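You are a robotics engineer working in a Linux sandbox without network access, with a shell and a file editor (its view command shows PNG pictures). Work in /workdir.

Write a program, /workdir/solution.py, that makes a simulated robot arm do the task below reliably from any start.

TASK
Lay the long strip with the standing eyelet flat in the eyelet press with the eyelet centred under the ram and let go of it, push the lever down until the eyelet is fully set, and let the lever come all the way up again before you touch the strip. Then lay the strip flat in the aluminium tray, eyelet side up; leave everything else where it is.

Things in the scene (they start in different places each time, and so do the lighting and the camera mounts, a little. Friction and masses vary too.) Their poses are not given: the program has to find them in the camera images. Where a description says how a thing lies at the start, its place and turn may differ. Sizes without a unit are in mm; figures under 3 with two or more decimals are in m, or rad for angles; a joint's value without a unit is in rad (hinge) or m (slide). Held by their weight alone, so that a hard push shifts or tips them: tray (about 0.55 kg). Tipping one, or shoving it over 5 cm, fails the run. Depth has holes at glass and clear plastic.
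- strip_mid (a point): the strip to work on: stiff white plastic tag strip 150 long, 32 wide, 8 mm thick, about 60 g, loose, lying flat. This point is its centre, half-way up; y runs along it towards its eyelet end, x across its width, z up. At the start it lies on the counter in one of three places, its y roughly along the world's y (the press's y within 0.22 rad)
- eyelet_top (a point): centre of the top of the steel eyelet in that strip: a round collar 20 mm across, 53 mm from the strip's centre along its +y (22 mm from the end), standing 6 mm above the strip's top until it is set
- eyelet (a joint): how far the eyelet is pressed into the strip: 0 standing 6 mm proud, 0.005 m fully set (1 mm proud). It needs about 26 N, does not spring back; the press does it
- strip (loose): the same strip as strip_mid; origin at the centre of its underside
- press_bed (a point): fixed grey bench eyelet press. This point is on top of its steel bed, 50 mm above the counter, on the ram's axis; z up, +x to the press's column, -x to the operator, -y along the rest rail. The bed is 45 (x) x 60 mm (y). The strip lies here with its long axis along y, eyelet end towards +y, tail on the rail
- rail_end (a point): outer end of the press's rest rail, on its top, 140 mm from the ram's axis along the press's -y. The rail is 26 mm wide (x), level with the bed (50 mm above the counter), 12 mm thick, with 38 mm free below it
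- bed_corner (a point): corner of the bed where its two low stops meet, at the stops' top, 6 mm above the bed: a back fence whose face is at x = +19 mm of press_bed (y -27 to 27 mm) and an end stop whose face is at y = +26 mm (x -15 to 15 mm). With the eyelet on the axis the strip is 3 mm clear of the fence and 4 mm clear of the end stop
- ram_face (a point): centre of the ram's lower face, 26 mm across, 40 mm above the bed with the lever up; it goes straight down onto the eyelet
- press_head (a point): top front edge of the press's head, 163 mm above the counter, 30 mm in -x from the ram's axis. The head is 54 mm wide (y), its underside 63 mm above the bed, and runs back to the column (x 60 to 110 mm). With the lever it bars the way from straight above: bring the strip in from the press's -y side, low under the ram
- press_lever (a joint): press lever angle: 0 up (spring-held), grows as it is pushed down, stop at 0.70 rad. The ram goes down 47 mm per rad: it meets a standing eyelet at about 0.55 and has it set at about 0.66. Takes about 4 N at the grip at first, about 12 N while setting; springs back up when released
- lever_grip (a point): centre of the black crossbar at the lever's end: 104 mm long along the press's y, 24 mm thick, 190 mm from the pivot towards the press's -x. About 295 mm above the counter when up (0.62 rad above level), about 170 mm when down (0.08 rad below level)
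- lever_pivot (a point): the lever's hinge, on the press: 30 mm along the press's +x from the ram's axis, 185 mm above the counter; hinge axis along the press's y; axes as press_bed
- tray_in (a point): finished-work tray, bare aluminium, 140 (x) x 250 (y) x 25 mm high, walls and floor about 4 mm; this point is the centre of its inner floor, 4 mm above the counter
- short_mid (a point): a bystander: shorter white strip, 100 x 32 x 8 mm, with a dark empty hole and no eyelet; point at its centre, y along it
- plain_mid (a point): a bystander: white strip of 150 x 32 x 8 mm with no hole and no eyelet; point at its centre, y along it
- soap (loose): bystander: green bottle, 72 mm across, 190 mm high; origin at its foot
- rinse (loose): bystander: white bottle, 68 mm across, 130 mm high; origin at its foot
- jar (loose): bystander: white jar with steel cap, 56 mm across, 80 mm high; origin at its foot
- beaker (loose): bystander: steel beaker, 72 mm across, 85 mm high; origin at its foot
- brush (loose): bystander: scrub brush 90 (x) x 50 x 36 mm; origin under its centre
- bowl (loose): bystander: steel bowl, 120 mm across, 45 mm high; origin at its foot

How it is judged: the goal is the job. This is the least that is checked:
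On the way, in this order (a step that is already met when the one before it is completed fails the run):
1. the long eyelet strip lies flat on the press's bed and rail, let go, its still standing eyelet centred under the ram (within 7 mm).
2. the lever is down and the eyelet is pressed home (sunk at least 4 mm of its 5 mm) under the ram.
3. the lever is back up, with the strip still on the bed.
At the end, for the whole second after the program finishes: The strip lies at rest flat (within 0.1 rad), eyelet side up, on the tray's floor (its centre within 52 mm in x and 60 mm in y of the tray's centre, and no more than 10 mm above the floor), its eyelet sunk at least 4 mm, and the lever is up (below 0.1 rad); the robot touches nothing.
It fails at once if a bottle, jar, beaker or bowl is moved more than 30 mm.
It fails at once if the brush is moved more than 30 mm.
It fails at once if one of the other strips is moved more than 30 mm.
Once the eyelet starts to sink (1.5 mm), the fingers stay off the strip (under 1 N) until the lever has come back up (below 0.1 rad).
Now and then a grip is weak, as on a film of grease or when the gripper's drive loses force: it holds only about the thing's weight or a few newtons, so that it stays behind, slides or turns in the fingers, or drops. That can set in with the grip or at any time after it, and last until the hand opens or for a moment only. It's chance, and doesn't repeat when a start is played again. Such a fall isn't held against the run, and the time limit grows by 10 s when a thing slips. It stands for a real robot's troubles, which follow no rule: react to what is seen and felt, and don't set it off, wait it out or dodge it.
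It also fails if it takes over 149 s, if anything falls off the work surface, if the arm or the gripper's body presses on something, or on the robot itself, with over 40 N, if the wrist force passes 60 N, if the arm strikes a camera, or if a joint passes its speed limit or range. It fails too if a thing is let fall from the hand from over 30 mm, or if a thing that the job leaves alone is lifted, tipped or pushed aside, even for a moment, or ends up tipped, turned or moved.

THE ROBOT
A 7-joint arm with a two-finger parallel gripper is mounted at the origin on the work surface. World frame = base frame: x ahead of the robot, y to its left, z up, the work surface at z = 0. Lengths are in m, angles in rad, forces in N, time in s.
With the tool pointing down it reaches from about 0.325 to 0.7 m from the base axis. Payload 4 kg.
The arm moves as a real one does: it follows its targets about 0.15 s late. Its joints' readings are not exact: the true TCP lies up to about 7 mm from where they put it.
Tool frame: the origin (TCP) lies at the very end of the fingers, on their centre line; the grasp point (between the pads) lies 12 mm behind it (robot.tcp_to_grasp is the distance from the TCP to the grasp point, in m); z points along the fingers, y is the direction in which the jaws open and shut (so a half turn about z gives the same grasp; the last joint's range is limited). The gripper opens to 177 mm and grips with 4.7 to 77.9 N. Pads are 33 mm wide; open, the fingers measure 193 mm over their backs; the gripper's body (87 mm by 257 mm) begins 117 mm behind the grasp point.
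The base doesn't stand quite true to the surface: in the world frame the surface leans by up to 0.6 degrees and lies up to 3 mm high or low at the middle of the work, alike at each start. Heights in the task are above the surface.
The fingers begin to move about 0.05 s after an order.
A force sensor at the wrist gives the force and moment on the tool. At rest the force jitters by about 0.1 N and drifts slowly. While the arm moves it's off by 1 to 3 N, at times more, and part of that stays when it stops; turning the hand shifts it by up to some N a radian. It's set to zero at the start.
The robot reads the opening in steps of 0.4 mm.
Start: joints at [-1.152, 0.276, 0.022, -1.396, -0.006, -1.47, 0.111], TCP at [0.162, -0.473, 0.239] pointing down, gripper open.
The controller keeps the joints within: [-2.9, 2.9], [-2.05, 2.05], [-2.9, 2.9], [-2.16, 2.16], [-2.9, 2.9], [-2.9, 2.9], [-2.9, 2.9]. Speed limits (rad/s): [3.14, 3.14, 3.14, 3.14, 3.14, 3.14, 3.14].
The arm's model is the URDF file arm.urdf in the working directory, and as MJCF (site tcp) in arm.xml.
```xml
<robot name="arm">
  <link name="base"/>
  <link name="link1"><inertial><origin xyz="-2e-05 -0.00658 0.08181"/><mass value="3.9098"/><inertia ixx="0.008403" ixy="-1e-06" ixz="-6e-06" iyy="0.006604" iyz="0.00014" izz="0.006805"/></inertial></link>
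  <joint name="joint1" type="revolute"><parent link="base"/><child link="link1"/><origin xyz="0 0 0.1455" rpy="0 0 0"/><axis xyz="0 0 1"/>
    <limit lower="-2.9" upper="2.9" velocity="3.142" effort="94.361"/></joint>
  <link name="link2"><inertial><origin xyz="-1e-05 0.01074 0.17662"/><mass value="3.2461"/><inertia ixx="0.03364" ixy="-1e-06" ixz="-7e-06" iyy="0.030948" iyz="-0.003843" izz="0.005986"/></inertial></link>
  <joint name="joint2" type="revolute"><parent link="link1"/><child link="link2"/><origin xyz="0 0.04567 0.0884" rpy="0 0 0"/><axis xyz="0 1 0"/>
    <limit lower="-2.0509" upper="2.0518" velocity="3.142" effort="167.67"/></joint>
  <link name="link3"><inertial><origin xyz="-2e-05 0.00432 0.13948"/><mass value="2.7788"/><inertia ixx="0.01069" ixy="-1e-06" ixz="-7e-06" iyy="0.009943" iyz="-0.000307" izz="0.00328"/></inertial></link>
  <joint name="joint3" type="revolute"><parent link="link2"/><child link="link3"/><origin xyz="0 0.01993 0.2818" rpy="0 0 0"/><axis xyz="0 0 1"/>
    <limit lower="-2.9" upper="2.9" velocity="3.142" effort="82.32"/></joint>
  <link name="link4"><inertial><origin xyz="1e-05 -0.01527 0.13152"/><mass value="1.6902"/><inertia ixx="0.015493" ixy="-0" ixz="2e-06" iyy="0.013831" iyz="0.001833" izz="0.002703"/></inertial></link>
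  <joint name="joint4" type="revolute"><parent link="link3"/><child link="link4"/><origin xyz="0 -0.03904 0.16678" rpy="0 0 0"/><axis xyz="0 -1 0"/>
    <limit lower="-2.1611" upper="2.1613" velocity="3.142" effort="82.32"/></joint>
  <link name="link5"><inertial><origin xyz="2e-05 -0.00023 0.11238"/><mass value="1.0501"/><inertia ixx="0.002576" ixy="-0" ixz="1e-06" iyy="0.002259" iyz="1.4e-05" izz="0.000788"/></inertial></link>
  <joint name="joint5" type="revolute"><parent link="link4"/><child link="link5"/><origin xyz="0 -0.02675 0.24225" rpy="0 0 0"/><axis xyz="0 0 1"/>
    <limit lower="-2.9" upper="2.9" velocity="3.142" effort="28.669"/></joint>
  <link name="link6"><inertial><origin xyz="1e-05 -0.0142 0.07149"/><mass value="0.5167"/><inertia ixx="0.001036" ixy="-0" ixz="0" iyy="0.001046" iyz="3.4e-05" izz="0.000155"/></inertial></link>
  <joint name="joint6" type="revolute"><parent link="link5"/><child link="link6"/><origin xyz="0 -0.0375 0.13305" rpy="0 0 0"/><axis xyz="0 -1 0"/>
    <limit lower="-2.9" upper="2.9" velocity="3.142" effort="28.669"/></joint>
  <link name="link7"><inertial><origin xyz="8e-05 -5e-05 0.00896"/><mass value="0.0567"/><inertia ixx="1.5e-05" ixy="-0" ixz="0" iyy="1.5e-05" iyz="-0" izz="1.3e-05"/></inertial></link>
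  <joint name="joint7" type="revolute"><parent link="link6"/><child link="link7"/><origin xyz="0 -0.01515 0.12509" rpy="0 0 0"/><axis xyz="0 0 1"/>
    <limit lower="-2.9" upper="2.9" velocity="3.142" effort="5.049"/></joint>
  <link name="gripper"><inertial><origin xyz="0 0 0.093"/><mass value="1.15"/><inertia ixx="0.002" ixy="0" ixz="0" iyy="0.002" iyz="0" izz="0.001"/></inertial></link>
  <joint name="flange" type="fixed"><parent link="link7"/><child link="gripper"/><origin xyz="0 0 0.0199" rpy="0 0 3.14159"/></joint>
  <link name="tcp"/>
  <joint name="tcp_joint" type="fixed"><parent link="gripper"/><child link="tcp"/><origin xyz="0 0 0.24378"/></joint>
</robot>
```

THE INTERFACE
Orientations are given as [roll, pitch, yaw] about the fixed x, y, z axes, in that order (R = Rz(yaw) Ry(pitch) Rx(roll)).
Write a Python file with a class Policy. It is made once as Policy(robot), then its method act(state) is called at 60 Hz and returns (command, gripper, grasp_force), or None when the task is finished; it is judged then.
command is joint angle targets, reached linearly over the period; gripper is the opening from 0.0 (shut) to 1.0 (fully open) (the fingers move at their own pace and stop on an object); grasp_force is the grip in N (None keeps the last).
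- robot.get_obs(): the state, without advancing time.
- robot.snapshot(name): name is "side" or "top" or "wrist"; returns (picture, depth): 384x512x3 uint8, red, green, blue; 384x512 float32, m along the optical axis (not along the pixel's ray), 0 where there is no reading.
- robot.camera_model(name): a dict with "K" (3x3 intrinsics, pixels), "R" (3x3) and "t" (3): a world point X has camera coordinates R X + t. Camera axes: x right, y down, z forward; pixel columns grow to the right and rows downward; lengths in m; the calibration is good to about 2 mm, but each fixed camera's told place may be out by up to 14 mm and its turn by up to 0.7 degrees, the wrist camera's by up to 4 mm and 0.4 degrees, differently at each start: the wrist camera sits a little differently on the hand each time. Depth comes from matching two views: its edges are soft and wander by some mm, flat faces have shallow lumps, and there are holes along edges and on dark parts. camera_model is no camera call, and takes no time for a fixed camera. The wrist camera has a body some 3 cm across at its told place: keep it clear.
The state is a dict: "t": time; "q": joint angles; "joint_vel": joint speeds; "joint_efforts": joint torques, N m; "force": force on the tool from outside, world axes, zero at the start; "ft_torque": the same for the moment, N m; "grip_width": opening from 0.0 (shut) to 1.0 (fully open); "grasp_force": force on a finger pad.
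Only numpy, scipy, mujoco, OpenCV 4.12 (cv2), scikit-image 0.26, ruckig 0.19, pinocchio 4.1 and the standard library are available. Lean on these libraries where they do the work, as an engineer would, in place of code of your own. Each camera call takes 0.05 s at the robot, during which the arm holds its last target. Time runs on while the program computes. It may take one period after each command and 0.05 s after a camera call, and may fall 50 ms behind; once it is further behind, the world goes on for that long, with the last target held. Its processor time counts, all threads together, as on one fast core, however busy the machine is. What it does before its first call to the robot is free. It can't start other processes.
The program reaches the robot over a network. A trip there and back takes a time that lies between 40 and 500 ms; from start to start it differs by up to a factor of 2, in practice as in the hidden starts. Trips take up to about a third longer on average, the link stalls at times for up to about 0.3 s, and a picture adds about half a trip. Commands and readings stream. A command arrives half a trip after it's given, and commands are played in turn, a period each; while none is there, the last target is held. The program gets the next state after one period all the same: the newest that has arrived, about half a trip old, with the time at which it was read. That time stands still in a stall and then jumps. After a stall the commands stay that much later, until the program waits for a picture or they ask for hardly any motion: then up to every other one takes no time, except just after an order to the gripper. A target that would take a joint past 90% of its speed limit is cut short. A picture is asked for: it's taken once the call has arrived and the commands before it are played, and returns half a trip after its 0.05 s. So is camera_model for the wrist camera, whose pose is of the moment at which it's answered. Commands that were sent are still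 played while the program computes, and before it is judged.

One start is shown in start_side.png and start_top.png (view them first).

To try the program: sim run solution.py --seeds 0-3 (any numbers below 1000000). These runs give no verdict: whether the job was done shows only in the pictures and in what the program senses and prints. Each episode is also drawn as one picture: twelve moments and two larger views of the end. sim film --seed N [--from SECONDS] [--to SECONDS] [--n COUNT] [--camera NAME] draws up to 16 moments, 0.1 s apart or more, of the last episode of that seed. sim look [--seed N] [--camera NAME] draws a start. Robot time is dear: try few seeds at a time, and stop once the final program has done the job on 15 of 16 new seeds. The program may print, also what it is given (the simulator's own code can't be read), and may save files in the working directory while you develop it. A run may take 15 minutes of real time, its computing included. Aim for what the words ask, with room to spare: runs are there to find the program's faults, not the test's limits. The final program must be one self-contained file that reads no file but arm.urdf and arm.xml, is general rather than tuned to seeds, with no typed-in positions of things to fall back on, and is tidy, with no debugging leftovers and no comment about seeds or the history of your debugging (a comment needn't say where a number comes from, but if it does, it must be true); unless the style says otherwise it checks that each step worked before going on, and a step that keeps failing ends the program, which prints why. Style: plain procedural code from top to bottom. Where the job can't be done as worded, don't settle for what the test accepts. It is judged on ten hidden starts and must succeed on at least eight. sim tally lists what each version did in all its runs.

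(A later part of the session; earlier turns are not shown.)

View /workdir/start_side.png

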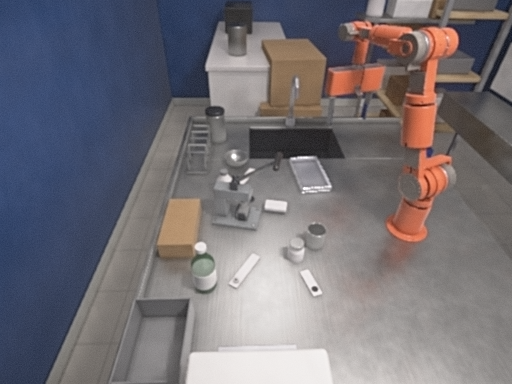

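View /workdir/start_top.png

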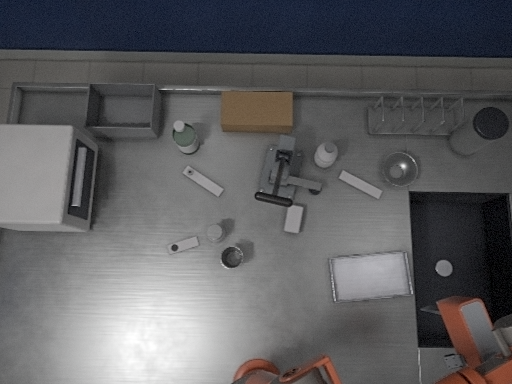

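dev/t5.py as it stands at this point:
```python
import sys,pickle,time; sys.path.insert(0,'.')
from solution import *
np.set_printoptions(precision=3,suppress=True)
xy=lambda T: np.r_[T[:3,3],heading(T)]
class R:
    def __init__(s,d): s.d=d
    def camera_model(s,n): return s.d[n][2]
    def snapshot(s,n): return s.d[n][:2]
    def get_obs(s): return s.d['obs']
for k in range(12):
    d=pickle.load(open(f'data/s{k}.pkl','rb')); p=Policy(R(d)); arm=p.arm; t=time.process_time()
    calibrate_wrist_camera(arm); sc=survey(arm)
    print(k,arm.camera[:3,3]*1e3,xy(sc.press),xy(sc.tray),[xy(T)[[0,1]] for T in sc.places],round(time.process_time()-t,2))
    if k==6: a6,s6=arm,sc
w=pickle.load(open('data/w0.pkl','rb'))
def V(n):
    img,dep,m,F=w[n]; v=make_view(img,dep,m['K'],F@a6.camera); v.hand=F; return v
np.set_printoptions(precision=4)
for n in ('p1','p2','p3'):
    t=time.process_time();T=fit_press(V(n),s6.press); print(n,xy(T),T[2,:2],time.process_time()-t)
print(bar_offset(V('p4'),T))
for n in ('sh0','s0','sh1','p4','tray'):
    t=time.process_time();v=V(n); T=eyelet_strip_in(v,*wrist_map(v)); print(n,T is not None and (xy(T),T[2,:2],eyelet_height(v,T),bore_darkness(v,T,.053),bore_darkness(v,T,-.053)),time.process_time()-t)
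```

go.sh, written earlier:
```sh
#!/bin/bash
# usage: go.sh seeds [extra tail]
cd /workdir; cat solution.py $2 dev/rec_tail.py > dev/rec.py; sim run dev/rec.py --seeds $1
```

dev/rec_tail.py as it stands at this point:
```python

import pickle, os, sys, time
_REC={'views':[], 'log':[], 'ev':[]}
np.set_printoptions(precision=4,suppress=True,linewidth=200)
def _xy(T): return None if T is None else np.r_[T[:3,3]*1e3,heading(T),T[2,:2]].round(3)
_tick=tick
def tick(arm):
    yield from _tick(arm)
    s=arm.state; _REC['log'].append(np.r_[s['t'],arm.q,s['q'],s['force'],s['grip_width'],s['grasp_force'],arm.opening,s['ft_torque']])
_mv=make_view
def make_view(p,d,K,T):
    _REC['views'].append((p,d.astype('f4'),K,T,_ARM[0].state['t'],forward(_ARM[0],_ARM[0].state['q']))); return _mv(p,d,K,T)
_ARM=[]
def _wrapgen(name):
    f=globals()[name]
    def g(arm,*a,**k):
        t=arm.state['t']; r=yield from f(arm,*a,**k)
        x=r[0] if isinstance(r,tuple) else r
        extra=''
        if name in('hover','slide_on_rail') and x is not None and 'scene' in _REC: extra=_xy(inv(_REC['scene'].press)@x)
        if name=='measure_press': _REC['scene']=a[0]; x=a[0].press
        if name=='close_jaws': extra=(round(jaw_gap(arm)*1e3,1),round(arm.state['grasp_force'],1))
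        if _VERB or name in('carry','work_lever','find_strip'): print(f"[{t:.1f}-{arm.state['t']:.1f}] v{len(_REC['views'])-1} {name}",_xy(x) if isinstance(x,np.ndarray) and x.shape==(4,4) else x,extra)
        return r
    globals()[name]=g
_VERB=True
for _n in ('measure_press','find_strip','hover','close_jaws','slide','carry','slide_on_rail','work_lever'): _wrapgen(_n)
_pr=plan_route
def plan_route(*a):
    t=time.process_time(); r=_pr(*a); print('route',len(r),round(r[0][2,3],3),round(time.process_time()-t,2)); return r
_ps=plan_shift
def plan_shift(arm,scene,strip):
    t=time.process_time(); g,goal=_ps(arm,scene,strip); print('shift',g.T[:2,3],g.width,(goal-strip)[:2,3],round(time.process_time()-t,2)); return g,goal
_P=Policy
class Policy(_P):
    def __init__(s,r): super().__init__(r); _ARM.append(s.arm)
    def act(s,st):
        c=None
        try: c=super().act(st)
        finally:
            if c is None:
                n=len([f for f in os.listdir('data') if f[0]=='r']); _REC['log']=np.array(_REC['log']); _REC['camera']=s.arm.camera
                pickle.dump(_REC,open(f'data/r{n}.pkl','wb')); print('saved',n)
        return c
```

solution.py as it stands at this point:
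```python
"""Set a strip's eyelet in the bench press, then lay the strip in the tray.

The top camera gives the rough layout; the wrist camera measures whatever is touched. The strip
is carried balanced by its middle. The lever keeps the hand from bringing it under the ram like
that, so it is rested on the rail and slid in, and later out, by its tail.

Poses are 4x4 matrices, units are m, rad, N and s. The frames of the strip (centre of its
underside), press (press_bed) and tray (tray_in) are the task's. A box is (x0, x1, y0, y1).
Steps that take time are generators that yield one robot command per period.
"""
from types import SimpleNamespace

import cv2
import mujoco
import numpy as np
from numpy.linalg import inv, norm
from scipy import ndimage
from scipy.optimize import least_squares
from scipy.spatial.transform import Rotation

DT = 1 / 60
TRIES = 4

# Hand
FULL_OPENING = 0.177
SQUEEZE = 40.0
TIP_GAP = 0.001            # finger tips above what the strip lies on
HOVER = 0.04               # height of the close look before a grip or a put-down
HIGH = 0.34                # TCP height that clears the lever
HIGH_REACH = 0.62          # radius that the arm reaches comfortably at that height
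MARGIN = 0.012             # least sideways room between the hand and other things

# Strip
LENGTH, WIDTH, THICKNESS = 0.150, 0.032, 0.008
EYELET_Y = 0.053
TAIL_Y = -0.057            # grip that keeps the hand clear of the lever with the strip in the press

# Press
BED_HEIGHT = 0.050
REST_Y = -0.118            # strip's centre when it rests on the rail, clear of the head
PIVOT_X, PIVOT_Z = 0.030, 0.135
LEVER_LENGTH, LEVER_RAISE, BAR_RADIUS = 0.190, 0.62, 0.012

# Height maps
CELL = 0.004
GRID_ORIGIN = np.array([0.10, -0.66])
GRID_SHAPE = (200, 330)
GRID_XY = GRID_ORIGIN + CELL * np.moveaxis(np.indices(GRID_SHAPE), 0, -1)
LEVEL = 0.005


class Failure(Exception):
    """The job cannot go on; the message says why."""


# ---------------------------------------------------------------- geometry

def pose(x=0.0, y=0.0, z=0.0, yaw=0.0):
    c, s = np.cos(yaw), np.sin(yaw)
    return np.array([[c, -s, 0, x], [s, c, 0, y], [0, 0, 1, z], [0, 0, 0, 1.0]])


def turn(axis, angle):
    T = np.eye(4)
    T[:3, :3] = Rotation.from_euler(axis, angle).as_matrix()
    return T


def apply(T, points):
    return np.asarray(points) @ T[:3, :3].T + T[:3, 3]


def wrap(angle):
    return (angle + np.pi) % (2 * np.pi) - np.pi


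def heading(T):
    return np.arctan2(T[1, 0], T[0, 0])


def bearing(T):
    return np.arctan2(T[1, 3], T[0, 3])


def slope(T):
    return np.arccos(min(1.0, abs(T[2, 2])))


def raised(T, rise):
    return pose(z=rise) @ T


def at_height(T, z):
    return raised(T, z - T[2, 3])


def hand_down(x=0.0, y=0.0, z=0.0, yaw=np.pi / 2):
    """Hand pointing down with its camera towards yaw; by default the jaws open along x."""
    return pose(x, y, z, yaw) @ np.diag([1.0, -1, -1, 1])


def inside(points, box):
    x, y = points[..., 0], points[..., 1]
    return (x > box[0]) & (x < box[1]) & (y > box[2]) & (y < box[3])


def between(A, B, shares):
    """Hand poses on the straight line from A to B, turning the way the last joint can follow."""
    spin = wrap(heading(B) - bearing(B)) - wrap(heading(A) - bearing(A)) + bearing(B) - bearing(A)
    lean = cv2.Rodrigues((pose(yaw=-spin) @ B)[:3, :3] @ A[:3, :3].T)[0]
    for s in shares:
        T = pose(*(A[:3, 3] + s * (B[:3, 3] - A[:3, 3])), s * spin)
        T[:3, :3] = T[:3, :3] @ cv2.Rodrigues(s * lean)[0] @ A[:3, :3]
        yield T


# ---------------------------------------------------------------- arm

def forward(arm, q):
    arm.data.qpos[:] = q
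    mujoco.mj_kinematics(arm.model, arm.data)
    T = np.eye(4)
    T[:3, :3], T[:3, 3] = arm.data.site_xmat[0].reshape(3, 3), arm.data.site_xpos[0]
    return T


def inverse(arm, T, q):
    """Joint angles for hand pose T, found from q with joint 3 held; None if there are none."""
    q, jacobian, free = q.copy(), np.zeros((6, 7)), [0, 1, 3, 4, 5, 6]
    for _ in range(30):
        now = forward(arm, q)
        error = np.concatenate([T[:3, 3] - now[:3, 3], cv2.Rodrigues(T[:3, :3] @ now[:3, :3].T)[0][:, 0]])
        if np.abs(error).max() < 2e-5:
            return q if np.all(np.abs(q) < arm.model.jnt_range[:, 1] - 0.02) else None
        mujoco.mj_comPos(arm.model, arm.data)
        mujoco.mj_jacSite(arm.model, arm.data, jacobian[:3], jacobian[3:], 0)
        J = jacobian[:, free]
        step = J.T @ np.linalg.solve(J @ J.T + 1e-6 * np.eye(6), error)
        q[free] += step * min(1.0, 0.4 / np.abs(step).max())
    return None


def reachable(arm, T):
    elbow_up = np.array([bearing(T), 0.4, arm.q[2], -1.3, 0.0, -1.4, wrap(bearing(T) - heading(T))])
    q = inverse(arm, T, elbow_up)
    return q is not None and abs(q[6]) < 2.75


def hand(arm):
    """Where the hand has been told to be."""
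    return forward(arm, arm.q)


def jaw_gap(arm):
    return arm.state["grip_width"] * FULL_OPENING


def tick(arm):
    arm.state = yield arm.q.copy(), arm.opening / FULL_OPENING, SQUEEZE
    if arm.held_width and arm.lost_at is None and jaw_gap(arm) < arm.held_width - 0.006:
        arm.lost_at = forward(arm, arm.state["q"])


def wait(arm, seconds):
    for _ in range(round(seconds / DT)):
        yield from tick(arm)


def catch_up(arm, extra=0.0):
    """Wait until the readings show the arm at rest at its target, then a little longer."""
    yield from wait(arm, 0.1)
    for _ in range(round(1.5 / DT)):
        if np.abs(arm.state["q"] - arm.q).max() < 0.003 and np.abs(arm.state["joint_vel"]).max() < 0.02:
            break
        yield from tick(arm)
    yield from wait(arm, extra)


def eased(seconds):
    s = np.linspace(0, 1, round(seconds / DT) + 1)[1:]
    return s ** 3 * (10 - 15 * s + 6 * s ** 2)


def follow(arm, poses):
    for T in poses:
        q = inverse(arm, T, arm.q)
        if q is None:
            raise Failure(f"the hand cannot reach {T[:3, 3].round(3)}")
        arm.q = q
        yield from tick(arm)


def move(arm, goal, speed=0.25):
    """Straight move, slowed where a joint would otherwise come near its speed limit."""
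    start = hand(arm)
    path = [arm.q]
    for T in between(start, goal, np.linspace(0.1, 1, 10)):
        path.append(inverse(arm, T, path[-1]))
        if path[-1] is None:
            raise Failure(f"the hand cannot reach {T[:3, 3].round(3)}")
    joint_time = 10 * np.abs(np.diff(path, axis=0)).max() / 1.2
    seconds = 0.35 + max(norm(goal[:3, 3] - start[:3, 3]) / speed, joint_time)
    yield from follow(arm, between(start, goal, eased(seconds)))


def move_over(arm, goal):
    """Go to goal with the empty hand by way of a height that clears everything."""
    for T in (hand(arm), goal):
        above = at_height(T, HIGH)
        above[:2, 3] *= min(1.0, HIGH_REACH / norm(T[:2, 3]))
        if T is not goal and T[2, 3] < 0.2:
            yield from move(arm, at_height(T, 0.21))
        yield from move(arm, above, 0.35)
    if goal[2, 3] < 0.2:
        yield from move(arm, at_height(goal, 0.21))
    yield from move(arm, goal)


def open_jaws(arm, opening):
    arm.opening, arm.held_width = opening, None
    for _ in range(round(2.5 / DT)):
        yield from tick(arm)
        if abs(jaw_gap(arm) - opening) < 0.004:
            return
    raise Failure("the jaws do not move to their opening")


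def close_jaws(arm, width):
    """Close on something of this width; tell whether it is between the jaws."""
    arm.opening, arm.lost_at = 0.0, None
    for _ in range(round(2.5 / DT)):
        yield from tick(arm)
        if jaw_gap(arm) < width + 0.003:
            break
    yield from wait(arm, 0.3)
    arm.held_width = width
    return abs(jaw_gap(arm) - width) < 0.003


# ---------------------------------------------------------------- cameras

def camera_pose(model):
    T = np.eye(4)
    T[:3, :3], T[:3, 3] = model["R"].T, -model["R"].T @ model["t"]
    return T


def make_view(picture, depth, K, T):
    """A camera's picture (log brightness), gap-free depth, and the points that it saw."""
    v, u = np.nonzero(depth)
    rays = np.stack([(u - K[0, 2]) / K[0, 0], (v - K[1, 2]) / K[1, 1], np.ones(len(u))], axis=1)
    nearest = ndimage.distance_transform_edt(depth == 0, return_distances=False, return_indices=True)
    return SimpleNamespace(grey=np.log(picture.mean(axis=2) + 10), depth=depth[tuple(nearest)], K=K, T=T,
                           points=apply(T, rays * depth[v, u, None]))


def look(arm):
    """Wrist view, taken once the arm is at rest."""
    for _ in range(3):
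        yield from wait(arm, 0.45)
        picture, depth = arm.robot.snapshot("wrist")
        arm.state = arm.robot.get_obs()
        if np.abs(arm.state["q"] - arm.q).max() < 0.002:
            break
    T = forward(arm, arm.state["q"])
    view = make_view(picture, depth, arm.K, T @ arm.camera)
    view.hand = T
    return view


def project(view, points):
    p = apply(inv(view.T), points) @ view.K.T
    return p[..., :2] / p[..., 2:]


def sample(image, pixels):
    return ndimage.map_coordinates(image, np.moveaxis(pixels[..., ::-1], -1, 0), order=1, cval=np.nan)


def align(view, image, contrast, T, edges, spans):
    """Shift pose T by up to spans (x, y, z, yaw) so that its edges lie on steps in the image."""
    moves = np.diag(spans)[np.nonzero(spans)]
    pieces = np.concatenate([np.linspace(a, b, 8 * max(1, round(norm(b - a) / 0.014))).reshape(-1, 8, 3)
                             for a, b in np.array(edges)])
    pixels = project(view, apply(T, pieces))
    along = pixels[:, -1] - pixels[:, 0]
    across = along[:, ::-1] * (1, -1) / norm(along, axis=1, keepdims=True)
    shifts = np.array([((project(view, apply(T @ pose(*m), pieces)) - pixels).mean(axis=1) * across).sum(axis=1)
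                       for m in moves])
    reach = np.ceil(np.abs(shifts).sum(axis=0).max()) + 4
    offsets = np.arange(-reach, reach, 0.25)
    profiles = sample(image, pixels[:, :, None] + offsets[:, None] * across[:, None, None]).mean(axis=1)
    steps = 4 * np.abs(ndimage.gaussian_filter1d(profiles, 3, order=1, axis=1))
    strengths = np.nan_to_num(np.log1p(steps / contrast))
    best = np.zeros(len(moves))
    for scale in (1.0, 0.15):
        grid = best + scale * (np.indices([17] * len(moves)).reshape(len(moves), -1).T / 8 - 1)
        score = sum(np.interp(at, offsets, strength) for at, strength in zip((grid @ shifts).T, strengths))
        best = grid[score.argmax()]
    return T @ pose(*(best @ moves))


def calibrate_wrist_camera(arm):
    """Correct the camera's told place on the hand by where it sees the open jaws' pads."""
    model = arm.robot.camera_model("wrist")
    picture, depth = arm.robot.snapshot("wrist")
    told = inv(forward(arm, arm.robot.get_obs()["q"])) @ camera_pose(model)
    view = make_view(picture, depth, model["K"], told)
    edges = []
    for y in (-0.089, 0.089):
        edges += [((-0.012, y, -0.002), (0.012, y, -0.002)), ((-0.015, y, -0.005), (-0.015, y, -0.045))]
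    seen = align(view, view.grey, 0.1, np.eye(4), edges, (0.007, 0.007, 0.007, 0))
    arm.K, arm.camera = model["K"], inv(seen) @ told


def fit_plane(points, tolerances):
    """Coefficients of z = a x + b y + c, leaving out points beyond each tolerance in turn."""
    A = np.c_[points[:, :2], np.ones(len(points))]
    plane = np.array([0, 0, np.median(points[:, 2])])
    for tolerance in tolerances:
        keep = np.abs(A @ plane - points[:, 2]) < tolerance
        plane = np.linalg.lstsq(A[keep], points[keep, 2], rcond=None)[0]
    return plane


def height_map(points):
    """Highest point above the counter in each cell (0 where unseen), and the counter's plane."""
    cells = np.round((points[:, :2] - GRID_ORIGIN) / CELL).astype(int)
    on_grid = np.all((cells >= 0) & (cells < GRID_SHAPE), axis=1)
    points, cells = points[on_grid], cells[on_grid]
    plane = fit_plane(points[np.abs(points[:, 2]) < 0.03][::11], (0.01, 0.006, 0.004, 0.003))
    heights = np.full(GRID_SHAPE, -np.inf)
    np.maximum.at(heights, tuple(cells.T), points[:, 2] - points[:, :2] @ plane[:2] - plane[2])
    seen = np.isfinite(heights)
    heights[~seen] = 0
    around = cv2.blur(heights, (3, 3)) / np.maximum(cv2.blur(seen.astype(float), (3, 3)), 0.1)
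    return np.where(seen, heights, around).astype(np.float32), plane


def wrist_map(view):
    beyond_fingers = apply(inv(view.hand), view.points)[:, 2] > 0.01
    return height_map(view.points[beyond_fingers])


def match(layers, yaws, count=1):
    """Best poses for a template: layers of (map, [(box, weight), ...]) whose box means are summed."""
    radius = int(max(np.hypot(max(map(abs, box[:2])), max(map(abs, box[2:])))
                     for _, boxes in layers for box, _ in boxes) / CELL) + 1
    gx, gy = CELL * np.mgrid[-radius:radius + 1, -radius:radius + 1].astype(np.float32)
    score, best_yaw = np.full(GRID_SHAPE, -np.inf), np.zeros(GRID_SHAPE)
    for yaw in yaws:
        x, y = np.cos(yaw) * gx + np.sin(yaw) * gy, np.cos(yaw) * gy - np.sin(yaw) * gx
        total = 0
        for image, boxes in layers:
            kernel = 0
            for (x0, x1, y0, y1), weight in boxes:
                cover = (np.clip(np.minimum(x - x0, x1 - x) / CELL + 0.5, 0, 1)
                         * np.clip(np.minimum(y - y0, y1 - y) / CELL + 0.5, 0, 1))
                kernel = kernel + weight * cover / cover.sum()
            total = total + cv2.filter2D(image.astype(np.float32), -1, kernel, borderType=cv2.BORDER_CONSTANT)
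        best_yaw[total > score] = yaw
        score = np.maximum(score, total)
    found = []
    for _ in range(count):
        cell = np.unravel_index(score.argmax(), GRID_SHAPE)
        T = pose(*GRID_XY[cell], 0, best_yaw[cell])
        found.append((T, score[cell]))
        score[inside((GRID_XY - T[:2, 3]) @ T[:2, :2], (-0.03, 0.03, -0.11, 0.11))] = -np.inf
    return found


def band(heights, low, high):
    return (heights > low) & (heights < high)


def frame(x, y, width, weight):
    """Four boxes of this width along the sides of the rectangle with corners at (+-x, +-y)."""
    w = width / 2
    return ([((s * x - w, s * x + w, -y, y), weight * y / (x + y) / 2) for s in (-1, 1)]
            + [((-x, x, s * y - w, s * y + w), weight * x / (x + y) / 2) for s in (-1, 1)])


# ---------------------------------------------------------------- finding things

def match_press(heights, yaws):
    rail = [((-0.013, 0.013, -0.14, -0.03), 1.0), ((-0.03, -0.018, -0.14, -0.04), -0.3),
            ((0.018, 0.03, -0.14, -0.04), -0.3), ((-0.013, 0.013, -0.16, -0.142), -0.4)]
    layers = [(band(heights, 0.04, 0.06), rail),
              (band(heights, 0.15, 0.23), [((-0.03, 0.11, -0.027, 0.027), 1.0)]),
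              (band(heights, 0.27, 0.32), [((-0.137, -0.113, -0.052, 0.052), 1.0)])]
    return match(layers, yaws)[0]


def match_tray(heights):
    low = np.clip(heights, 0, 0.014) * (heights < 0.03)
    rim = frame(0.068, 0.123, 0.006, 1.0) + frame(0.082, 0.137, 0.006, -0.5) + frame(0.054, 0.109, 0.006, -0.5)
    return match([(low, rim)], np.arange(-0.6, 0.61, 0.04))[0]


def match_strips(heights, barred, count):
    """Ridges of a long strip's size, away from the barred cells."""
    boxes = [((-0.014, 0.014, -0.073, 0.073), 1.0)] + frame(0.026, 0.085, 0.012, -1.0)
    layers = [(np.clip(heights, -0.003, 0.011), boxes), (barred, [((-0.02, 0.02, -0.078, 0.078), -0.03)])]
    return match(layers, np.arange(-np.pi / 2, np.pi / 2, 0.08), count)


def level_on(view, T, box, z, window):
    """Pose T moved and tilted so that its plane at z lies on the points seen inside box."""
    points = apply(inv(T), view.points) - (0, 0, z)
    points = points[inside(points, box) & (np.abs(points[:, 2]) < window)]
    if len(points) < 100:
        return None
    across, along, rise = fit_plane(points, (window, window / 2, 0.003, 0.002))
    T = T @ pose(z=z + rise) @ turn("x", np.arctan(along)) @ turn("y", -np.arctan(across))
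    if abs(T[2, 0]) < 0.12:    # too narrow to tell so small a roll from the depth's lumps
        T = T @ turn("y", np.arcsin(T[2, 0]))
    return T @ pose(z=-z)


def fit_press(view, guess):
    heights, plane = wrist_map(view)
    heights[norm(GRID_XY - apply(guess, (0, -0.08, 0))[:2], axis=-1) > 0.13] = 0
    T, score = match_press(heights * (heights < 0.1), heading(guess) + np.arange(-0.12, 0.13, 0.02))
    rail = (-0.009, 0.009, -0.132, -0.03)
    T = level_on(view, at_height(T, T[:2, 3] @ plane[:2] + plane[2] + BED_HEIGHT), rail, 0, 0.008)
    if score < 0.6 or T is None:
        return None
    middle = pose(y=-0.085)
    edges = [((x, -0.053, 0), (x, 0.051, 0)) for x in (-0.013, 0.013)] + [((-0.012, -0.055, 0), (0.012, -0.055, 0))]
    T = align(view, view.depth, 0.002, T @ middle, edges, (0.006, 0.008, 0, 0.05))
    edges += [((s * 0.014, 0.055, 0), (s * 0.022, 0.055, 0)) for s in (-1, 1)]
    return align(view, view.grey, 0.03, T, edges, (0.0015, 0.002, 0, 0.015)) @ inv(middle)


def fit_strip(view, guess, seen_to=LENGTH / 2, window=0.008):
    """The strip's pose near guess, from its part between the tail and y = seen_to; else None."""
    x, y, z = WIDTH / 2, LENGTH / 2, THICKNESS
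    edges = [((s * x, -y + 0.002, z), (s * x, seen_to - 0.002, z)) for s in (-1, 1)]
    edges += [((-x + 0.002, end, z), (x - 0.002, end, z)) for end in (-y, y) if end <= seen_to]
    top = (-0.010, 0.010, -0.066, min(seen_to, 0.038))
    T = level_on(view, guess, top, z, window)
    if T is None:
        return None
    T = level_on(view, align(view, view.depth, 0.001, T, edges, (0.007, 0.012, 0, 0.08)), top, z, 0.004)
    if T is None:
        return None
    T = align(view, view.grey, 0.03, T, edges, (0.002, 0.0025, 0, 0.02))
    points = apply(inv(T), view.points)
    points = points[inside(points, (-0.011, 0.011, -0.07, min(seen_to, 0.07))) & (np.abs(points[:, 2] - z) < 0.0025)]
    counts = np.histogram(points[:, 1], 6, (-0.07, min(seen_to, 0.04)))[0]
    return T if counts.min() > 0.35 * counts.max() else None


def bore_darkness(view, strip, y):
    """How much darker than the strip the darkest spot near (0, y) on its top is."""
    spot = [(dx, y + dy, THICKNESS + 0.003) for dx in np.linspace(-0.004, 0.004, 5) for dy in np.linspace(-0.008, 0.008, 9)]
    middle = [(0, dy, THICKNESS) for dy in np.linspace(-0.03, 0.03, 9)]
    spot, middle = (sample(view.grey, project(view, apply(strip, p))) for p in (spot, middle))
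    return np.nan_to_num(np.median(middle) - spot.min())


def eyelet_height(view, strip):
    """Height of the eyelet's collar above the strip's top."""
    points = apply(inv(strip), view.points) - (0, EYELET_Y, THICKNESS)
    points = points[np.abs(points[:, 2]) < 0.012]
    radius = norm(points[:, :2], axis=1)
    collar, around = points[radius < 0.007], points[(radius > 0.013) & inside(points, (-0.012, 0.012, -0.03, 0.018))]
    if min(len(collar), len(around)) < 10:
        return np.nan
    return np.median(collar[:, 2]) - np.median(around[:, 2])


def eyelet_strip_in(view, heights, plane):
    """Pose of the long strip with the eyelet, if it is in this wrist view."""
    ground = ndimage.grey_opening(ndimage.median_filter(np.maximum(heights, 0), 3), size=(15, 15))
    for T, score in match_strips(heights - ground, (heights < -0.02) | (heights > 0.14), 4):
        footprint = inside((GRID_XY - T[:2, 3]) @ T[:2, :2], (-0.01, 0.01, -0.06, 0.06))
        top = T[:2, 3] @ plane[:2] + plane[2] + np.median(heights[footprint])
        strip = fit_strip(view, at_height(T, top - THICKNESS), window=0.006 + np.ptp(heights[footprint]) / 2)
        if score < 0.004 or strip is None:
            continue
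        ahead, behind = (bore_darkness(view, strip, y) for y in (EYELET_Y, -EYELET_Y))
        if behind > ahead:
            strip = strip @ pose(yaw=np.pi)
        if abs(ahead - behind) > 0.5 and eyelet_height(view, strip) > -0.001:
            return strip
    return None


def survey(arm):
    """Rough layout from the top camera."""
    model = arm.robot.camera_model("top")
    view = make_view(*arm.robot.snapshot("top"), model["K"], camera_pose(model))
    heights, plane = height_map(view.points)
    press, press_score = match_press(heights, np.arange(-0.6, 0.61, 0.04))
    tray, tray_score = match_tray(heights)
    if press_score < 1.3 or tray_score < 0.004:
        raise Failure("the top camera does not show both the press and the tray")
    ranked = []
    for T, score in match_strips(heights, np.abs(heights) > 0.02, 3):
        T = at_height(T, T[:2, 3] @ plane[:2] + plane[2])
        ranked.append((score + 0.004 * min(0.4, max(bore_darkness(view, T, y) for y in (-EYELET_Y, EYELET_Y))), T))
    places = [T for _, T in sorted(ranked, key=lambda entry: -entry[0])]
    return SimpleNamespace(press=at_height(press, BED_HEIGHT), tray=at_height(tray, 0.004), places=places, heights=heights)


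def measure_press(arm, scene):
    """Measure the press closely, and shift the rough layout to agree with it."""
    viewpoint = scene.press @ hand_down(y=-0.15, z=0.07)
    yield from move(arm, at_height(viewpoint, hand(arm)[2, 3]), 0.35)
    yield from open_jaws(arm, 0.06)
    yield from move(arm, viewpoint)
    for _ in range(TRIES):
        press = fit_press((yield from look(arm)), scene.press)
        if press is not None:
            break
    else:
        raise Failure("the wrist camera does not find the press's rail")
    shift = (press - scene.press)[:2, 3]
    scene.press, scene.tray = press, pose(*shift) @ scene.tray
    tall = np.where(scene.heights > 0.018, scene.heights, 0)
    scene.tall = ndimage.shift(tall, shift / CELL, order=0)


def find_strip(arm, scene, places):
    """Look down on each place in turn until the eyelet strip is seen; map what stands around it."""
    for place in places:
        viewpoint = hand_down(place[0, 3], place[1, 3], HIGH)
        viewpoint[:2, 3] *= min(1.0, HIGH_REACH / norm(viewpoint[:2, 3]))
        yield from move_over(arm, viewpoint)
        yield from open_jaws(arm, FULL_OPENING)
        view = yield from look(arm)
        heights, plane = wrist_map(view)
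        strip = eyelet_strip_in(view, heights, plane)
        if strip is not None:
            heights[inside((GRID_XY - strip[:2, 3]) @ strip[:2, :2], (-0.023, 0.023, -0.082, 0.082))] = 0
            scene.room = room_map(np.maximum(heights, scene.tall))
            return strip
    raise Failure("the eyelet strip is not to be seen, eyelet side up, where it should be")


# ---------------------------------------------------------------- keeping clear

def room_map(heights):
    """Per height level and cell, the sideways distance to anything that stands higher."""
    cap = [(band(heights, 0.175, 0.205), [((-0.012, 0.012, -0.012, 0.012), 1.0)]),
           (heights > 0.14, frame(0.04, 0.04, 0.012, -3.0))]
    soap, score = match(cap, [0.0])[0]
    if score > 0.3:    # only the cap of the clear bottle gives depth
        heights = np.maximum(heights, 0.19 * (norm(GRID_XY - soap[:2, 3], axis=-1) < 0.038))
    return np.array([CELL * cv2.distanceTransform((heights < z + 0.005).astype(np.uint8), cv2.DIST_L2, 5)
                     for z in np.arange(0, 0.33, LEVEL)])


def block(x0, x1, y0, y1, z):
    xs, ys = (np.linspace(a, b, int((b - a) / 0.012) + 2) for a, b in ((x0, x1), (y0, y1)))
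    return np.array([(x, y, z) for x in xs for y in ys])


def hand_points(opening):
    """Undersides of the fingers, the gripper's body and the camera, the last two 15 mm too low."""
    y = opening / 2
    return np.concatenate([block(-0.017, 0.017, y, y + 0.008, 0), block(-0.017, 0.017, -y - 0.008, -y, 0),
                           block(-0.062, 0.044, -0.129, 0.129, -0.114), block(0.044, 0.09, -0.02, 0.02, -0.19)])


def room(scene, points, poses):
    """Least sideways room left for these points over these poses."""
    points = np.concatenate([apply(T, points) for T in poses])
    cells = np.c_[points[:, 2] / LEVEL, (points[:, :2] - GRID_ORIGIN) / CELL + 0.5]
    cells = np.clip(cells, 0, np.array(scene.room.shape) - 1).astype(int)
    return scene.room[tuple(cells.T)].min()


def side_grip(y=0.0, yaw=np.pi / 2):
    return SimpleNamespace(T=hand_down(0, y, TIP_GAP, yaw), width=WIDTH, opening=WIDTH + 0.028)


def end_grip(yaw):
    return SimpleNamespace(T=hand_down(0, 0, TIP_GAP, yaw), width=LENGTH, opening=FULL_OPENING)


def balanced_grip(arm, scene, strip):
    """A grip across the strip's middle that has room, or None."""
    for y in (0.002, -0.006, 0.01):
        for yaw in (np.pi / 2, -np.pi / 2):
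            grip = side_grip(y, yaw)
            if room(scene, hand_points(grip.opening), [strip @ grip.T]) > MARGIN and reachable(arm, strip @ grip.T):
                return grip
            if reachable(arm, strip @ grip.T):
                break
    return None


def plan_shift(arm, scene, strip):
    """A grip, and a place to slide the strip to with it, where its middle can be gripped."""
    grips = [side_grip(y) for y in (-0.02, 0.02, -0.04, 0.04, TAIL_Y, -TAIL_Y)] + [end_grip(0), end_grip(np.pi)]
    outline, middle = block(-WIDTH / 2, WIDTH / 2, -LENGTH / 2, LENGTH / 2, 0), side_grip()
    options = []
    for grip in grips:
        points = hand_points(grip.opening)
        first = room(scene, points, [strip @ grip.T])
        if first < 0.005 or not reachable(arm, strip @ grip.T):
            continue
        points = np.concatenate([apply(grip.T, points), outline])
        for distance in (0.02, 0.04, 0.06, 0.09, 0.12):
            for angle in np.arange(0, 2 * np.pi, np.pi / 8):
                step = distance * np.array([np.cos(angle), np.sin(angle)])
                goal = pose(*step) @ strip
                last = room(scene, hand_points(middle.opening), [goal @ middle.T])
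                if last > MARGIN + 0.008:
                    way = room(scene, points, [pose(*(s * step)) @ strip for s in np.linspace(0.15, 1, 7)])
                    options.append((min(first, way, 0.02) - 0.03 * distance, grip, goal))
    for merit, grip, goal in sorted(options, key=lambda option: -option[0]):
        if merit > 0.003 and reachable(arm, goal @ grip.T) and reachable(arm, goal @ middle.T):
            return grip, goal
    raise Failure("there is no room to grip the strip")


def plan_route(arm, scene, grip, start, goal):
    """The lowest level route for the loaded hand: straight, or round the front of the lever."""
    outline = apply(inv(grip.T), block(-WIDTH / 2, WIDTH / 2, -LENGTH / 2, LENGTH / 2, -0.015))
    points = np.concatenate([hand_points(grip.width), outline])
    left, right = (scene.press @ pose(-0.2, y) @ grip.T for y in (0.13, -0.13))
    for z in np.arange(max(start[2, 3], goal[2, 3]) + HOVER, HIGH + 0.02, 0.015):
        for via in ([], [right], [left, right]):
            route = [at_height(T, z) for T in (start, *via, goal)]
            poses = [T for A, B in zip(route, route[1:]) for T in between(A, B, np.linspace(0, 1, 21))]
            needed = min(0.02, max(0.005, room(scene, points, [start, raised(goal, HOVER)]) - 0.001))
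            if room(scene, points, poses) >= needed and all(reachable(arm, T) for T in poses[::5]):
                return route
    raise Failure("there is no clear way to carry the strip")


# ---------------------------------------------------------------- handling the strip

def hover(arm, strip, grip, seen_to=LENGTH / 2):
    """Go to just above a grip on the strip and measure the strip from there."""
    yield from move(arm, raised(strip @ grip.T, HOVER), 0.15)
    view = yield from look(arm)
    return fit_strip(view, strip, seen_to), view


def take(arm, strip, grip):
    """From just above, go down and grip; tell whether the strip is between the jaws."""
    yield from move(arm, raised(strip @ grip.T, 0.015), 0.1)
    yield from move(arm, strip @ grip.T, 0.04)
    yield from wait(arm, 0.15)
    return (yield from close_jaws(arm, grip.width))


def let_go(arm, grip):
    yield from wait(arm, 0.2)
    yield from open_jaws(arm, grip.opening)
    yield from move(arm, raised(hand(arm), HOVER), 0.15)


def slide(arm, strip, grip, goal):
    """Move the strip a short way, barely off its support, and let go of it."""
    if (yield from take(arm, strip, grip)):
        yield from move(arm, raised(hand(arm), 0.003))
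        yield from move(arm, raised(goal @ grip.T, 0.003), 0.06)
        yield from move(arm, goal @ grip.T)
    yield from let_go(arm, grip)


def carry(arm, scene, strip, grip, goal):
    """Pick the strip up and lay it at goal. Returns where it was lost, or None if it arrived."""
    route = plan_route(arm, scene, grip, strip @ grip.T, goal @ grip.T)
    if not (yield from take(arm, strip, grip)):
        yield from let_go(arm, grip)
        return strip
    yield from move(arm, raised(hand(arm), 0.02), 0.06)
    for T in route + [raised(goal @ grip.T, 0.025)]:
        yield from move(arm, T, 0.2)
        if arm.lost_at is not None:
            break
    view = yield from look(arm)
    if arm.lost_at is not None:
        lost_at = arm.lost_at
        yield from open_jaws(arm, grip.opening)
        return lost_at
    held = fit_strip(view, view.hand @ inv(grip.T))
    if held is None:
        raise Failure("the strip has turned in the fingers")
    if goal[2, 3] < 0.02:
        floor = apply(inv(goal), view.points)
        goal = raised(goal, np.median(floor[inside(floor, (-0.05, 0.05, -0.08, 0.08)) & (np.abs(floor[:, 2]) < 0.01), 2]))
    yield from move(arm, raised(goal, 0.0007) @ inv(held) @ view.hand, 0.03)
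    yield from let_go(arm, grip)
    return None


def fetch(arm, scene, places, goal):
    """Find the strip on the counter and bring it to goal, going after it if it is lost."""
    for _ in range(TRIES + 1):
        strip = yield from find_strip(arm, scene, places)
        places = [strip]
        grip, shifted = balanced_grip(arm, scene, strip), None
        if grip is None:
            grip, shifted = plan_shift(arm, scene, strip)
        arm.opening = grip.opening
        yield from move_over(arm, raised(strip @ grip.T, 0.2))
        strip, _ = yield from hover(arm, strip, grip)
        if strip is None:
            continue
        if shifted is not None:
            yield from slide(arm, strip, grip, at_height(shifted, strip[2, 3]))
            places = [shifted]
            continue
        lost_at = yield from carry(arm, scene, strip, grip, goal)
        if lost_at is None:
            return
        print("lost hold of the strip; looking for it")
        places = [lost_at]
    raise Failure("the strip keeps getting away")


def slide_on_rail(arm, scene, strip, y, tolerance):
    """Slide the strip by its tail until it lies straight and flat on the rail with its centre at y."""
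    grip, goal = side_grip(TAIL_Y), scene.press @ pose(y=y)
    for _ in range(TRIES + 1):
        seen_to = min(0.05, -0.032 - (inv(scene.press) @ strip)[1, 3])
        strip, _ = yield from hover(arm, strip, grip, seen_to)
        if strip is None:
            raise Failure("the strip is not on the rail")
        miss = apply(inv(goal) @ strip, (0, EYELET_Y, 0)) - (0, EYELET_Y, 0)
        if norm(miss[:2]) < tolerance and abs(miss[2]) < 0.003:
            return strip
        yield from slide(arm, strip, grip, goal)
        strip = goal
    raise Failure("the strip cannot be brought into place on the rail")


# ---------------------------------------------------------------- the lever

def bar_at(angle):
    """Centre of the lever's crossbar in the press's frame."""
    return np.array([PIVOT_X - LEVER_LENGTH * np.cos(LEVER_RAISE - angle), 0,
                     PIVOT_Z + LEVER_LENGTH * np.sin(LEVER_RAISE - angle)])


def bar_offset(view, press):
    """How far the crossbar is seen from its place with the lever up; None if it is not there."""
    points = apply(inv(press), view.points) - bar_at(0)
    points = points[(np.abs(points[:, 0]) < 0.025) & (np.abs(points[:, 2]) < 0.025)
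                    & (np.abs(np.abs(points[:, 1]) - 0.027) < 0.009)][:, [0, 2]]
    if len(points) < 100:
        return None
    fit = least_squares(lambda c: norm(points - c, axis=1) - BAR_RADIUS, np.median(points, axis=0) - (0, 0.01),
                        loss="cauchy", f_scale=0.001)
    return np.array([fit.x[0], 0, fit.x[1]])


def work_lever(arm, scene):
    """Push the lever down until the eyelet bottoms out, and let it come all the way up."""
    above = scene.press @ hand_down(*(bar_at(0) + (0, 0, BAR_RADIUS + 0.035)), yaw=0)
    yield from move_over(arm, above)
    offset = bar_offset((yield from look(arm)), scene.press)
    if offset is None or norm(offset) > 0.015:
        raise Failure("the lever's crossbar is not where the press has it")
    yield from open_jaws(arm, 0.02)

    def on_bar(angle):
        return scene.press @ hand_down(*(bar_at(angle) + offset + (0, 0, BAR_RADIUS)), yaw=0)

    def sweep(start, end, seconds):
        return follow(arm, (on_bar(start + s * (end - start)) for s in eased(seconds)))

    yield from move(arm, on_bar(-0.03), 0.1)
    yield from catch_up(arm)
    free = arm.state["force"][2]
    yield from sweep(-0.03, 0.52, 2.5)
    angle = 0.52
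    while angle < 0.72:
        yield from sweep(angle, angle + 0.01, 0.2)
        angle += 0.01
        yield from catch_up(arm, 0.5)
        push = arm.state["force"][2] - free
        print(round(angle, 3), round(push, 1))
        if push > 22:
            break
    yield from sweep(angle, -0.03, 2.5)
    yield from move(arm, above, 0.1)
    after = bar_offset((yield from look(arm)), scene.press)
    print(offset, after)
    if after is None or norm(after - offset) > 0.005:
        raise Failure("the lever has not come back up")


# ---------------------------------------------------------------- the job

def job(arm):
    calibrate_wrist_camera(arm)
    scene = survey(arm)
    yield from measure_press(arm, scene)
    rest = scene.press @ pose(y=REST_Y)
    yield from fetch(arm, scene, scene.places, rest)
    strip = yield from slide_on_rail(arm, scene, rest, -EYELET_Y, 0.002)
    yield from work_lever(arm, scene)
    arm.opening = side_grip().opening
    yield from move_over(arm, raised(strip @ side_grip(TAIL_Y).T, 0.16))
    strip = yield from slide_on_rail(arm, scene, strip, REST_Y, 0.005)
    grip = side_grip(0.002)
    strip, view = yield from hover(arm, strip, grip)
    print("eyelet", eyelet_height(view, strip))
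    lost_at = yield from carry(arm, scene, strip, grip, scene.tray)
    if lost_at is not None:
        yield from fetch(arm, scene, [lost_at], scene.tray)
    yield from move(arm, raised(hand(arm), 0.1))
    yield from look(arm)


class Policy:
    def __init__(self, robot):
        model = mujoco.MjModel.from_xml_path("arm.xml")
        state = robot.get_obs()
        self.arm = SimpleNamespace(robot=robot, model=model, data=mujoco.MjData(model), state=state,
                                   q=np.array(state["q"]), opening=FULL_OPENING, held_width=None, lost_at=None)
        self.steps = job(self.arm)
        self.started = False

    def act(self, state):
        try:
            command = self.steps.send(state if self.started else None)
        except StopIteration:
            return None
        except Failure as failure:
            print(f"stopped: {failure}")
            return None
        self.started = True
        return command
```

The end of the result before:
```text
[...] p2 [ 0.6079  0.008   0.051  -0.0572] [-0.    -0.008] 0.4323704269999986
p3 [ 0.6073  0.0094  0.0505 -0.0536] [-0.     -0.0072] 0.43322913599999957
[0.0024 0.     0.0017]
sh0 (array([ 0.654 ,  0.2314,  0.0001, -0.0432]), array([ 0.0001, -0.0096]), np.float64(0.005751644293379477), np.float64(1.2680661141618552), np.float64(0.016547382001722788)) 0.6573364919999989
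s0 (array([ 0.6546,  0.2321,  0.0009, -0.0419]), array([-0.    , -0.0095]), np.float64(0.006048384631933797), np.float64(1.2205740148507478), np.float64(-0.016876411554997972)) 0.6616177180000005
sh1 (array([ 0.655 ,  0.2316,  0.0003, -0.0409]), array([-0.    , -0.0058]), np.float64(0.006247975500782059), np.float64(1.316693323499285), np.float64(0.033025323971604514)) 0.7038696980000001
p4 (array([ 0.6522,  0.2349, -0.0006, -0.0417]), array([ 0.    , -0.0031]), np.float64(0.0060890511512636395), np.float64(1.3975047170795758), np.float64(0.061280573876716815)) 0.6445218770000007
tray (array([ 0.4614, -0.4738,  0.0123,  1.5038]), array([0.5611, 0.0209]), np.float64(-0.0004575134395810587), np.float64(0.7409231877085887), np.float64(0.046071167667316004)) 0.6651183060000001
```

```bash
cd /workdir; python - <<'E'
s=open('solution.py').read()
s=s.replace('''    points = points[inside(points, (-0.011, 0.011, -0.07, min(seen_to, 0.07))) & (np.abs(points[:, 2] - z) < 0.0025)]
    counts = np.histogram(points[:, 1], 6, (-0.07, min(seen_to, 0.04)))[0]
    return T if counts.min() > 0.35 * counts.max() else None
''','''    points = points[inside(points, (-0.012, 0.012, -0.07, top[3])) & (np.abs(points[:, 2] - z) < 0.02)]
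    flat = np.abs(points[:, 2] - z) < 0.002
    counts = np.histogram(points[flat, 1], 6, (-0.07, top[3]))[0]
    return T if counts.min() > 0.35 * counts.max() and flat.mean() > 0.85 else None
''')
s=s.replace('''    for T, score in match_strips(heights, np.abs(heights) > 0.02, 3):
''','''    barred = (np.abs(heights) > 0.02) | covered(tray, (-0.075, 0.075, -0.13, 0.13))
    for T, score in match_strips(heights, barred, 3):
''')
s=s.replace('''def between(A, B''','''def covered(T, box):
    """Which cells of a height map lie under this box of frame T."""
    return inside((GRID_XY - T[:2, 3]) @ T[:2, :2], box)


def between(A, B''')
s=s.replace("inside((GRID_XY - T[:2, 3]) @ T[:2, :2], (-0.03, 0.03, -0.11, 0.11))","covered(T, (-0.03, 0.03, -0.11, 0.11))")
s=s.replace("inside((GRID_XY - T[:2, 3]) @ T[:2, :2], (-0.01, 0.01, -0.06, 0.06))","covered(T, (-0.01, 0.01, -0.06, 0.06))")
s=s.replace("inside((GRID_XY - strip[:2, 3]) @ strip[:2, :2], (-0.023, 0.023, -0.082, 0.082))","covered(strip, (-0.023, 0.023, -0.082, 0.082))")
open('solution.py','w').write(s)
E
python dev/t5.py | cut -c1-220 | tail -21; dev/go.sh 7
```

```text
0 [  73.755   -0.492 -222.008] [ 0.62   0.136  0.05  -0.24 ] [ 0.356 -0.24   0.004  0.04 ] [array([ 0.58 , -0.192]), array([0.432, 0.3  ]), array([0.608, 0.308])] 0.95
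1 [  73.14     3.138 -222.625] [0.548 0.144 0.05  0.16 ] [ 0.48  -0.192  0.004 -0.04 ] [array([0.592, 0.368]), array([0.508, 0.372]), array([ 0.644, -0.26 ])] 0.86
2 [  74.012   -0.357 -223.978] [ 0.644  0.096  0.05  -0.2  ] [ 0.38  -0.352  0.004 -0.12 ] [array([0.636, 0.292]), array([0.468, 0.3  ]), array([ 0.664, -0.312])] 0.86
3 [  71.259    0.516 -221.223] [0.664 0.076 0.05  0.   ] [ 0.528 -0.372  0.004 -0.08 ] [array([0.46 , 0.184]), array([ 0.668, -0.308]), array([0.544, 0.384])] 0.86
4 [  70.514    0.122 -226.121] [ 0.604  0.016  0.05  -0.24 ] [ 0.416 -0.288  0.004 -0.08 ] [array([0.552, 0.392]), array([ 0.64, -0.3 ]), array([0.468, 0.296])] 0.86
5 [  68.507   -0.49  -224.505] [ 0.648  0.016  0.05  -0.12 ] [ 0.468 -0.248  0.004 -0.12 ] [array([0.532, 0.264]), array([0.432, 0.444]), array([ 0.604, -0.324])] 0.84
6 [  71.653   -0.891 -220.125] [ 0.608  0.012  0.05  -0.04 ] [ 0.48  -0.356  0.004 -0.04 ] [array([0.648, 0.232]), array([0.468, 0.244]), array([ 0.62 , -0.312])] 0.84
7 [  71.875    1.122 -222.103] [ 0.652  0.012  0.05  -0.12 ] [ 0.528 -0.304  0.004  0.08 ] [array([0.376, 0.228]), array([0.512, 0.324]), array([ 0.676, -0.256])] 0.86
8 [  72.614    1.514 -222.224] [0.584 0.068 0.05  0.08 ] [ 0.348 -0.272  0.004 -0.04 ] [array([0.472, 0.208]), array([ 0.604, -0.276]), array([0.58 , 0.316])] 0.87
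9 [  71.255   -1.49  -222.217] [0.672 0.052 0.05  0.12 ] [ 0.416 -0.208  0.004  0.08 ] [array([ 0.568, -0.224]), array([0.412, 0.288]), array([0.568, 0.312])] 0.86
10 [  73.488    3.01  -225.119] [ 0.628  0.084  0.05  -0.2  ] [ 0.424 -0.352  0.004  0.08 ] [array([0.5  , 0.376]), array([ 0.628, -0.276]), array([0.596, 0.288])] 0.86
11 [  74.499   -1.37  -224.509] [ 0.544  0.104  0.05  -0.24 ] [ 0.376 -0.284  0.004 -0.08 ] [array([ 0.516, -0.22 ]), array([0.292, 0.3  ]), array([0.508, 0.276])] 0.84
p1 [ 0.607   0.0081  0.0506 -0.0562] [ 0.0001 -0.0061] 0.4049836770000006
p2 [ 0.6079  0.008   0.051  -0.0572] [-0.    -0.008] 0.43113818800000026
p3 [ 0.6073  0.0094  0.0505 -0.0536] [-0.     -0.0072] 0.43020019299999923
[0.0024 0.     0.0017]
sh0 (array([ 0.654 ,  0.2314,  0.0001, -0.0432]), array([ 0.0001, -0.0096]), np.float64(0.005751644293379477), np.float64(1.2680661141618552), np.float64(0.016547382001722788)) 0.656978703
s0 (array([ 0.6546,  0.2321,  0.0009, -0.0419]), array([-0.    , -0.0095]), np.float64(0.006048384631933797), np.float64(1.2205740148507478), np.float64(-0.016876411554997972)) 0.6731570480000002
sh1 (array([ 0.655 ,  0.2316,  0.0003, -0.0409]), array([-0.    , -0.0058]), np.float64(0.006247975500782059), np.float64(1.316693323499285), np.float64(0.033025323971604514)) 0.7126890530000001
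p4 (array([ 0.6522,  0.2349, -0.0006, -0.0417]), array([ 0.    , -0.0031]), np.float64(0.0060890511512636395), np.float64(1.3975047170795758), np.float64(0.061280573876716815)) 0.6586189109999996
tray False 0.743770597000001
seed 7: ran (15.15 s, 1.23 s of it while the program computed)
  peaks (forces smoothed over 0.04 s; joint_speed as a share of its limit): {'wrist_N': 1.78, 'joint_speed': 0.51}
  printed:
    [0.0-7.3] v2 measure_press [651.861   8.153  50.669  -0.123  -0.     -0.011] 
    [7.3-13.2] v3 find_strip [383.193 224.737   2.795   0.022  -0.     -0.007] 
    stopped: there is no room to grip the strip
    saved 0
seed 7 drawn, picture: /workdir/pics/film_14_7.png
1 run
```

```bash
cd /workdir; cat > dev/rp.py <<'E'
import sys,pickle,time; sys.path.insert(0,'.')
from solution import *
np.set_printoptions(precision=4,suppress=True,linewidth=200)
xy=lambda T: None if T is None else np.r_[T[:3,3]*1e3,heading(T),T[2,:2]].round(3)
def load(n):
    return pickle.load(open(f'data/r{n}.pkl','rb'))
def V(r,i):
    p,d,K,T,t,F=r['views'][i]; v=make_view(p,d,K,T); v.hand=F; v.pic=p; v.t=t; return v
def col(H,s=2):
    a=cv2.applyColorMap(np.clip(np.sqrt(np.clip(H+0.002,0,1)/0.32)*255,0,255).astype('u1'),cv2.COLORMAP_TURBO)
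    return cv2.resize(a[::-1,::-1],None,fx=s,fy=s,interpolation=0)
def mkarm():
    M=mujoco.MjModel.from_xml_path('arm.xml'); return SimpleNamespace(model=M,data=mujoco.MjData(M),q=np.array([0,0,0.026,0,0,0,0]))
def sheet(r,idx,out='m.png',n=3):
    ims=[]
    for i in idx:
        a=r['views'][i][0][...,::-1].copy(); cv2.putText(a,f"v{i} {r['views'][i][4]:.1f}s",(5,375),0,0.6,(0,255,255),2); ims.append(a)
    while len(ims)%n: ims.append(0*ims[0])
    cv2.imwrite(out,np.vstack([np.hstack(ims[i:i+n]) for i in range(0,len(ims),n)]))
E
python - <<'E'
import sys; sys.path.insert(0,'dev')
from rp import *
r=load(0); H,_=wrist_map(V(r,3))
cv2.imwrite('m.png',np.vstack([col(H,3),col(r['scene'].tall,3)]))
E
```

View /workdir/m.png

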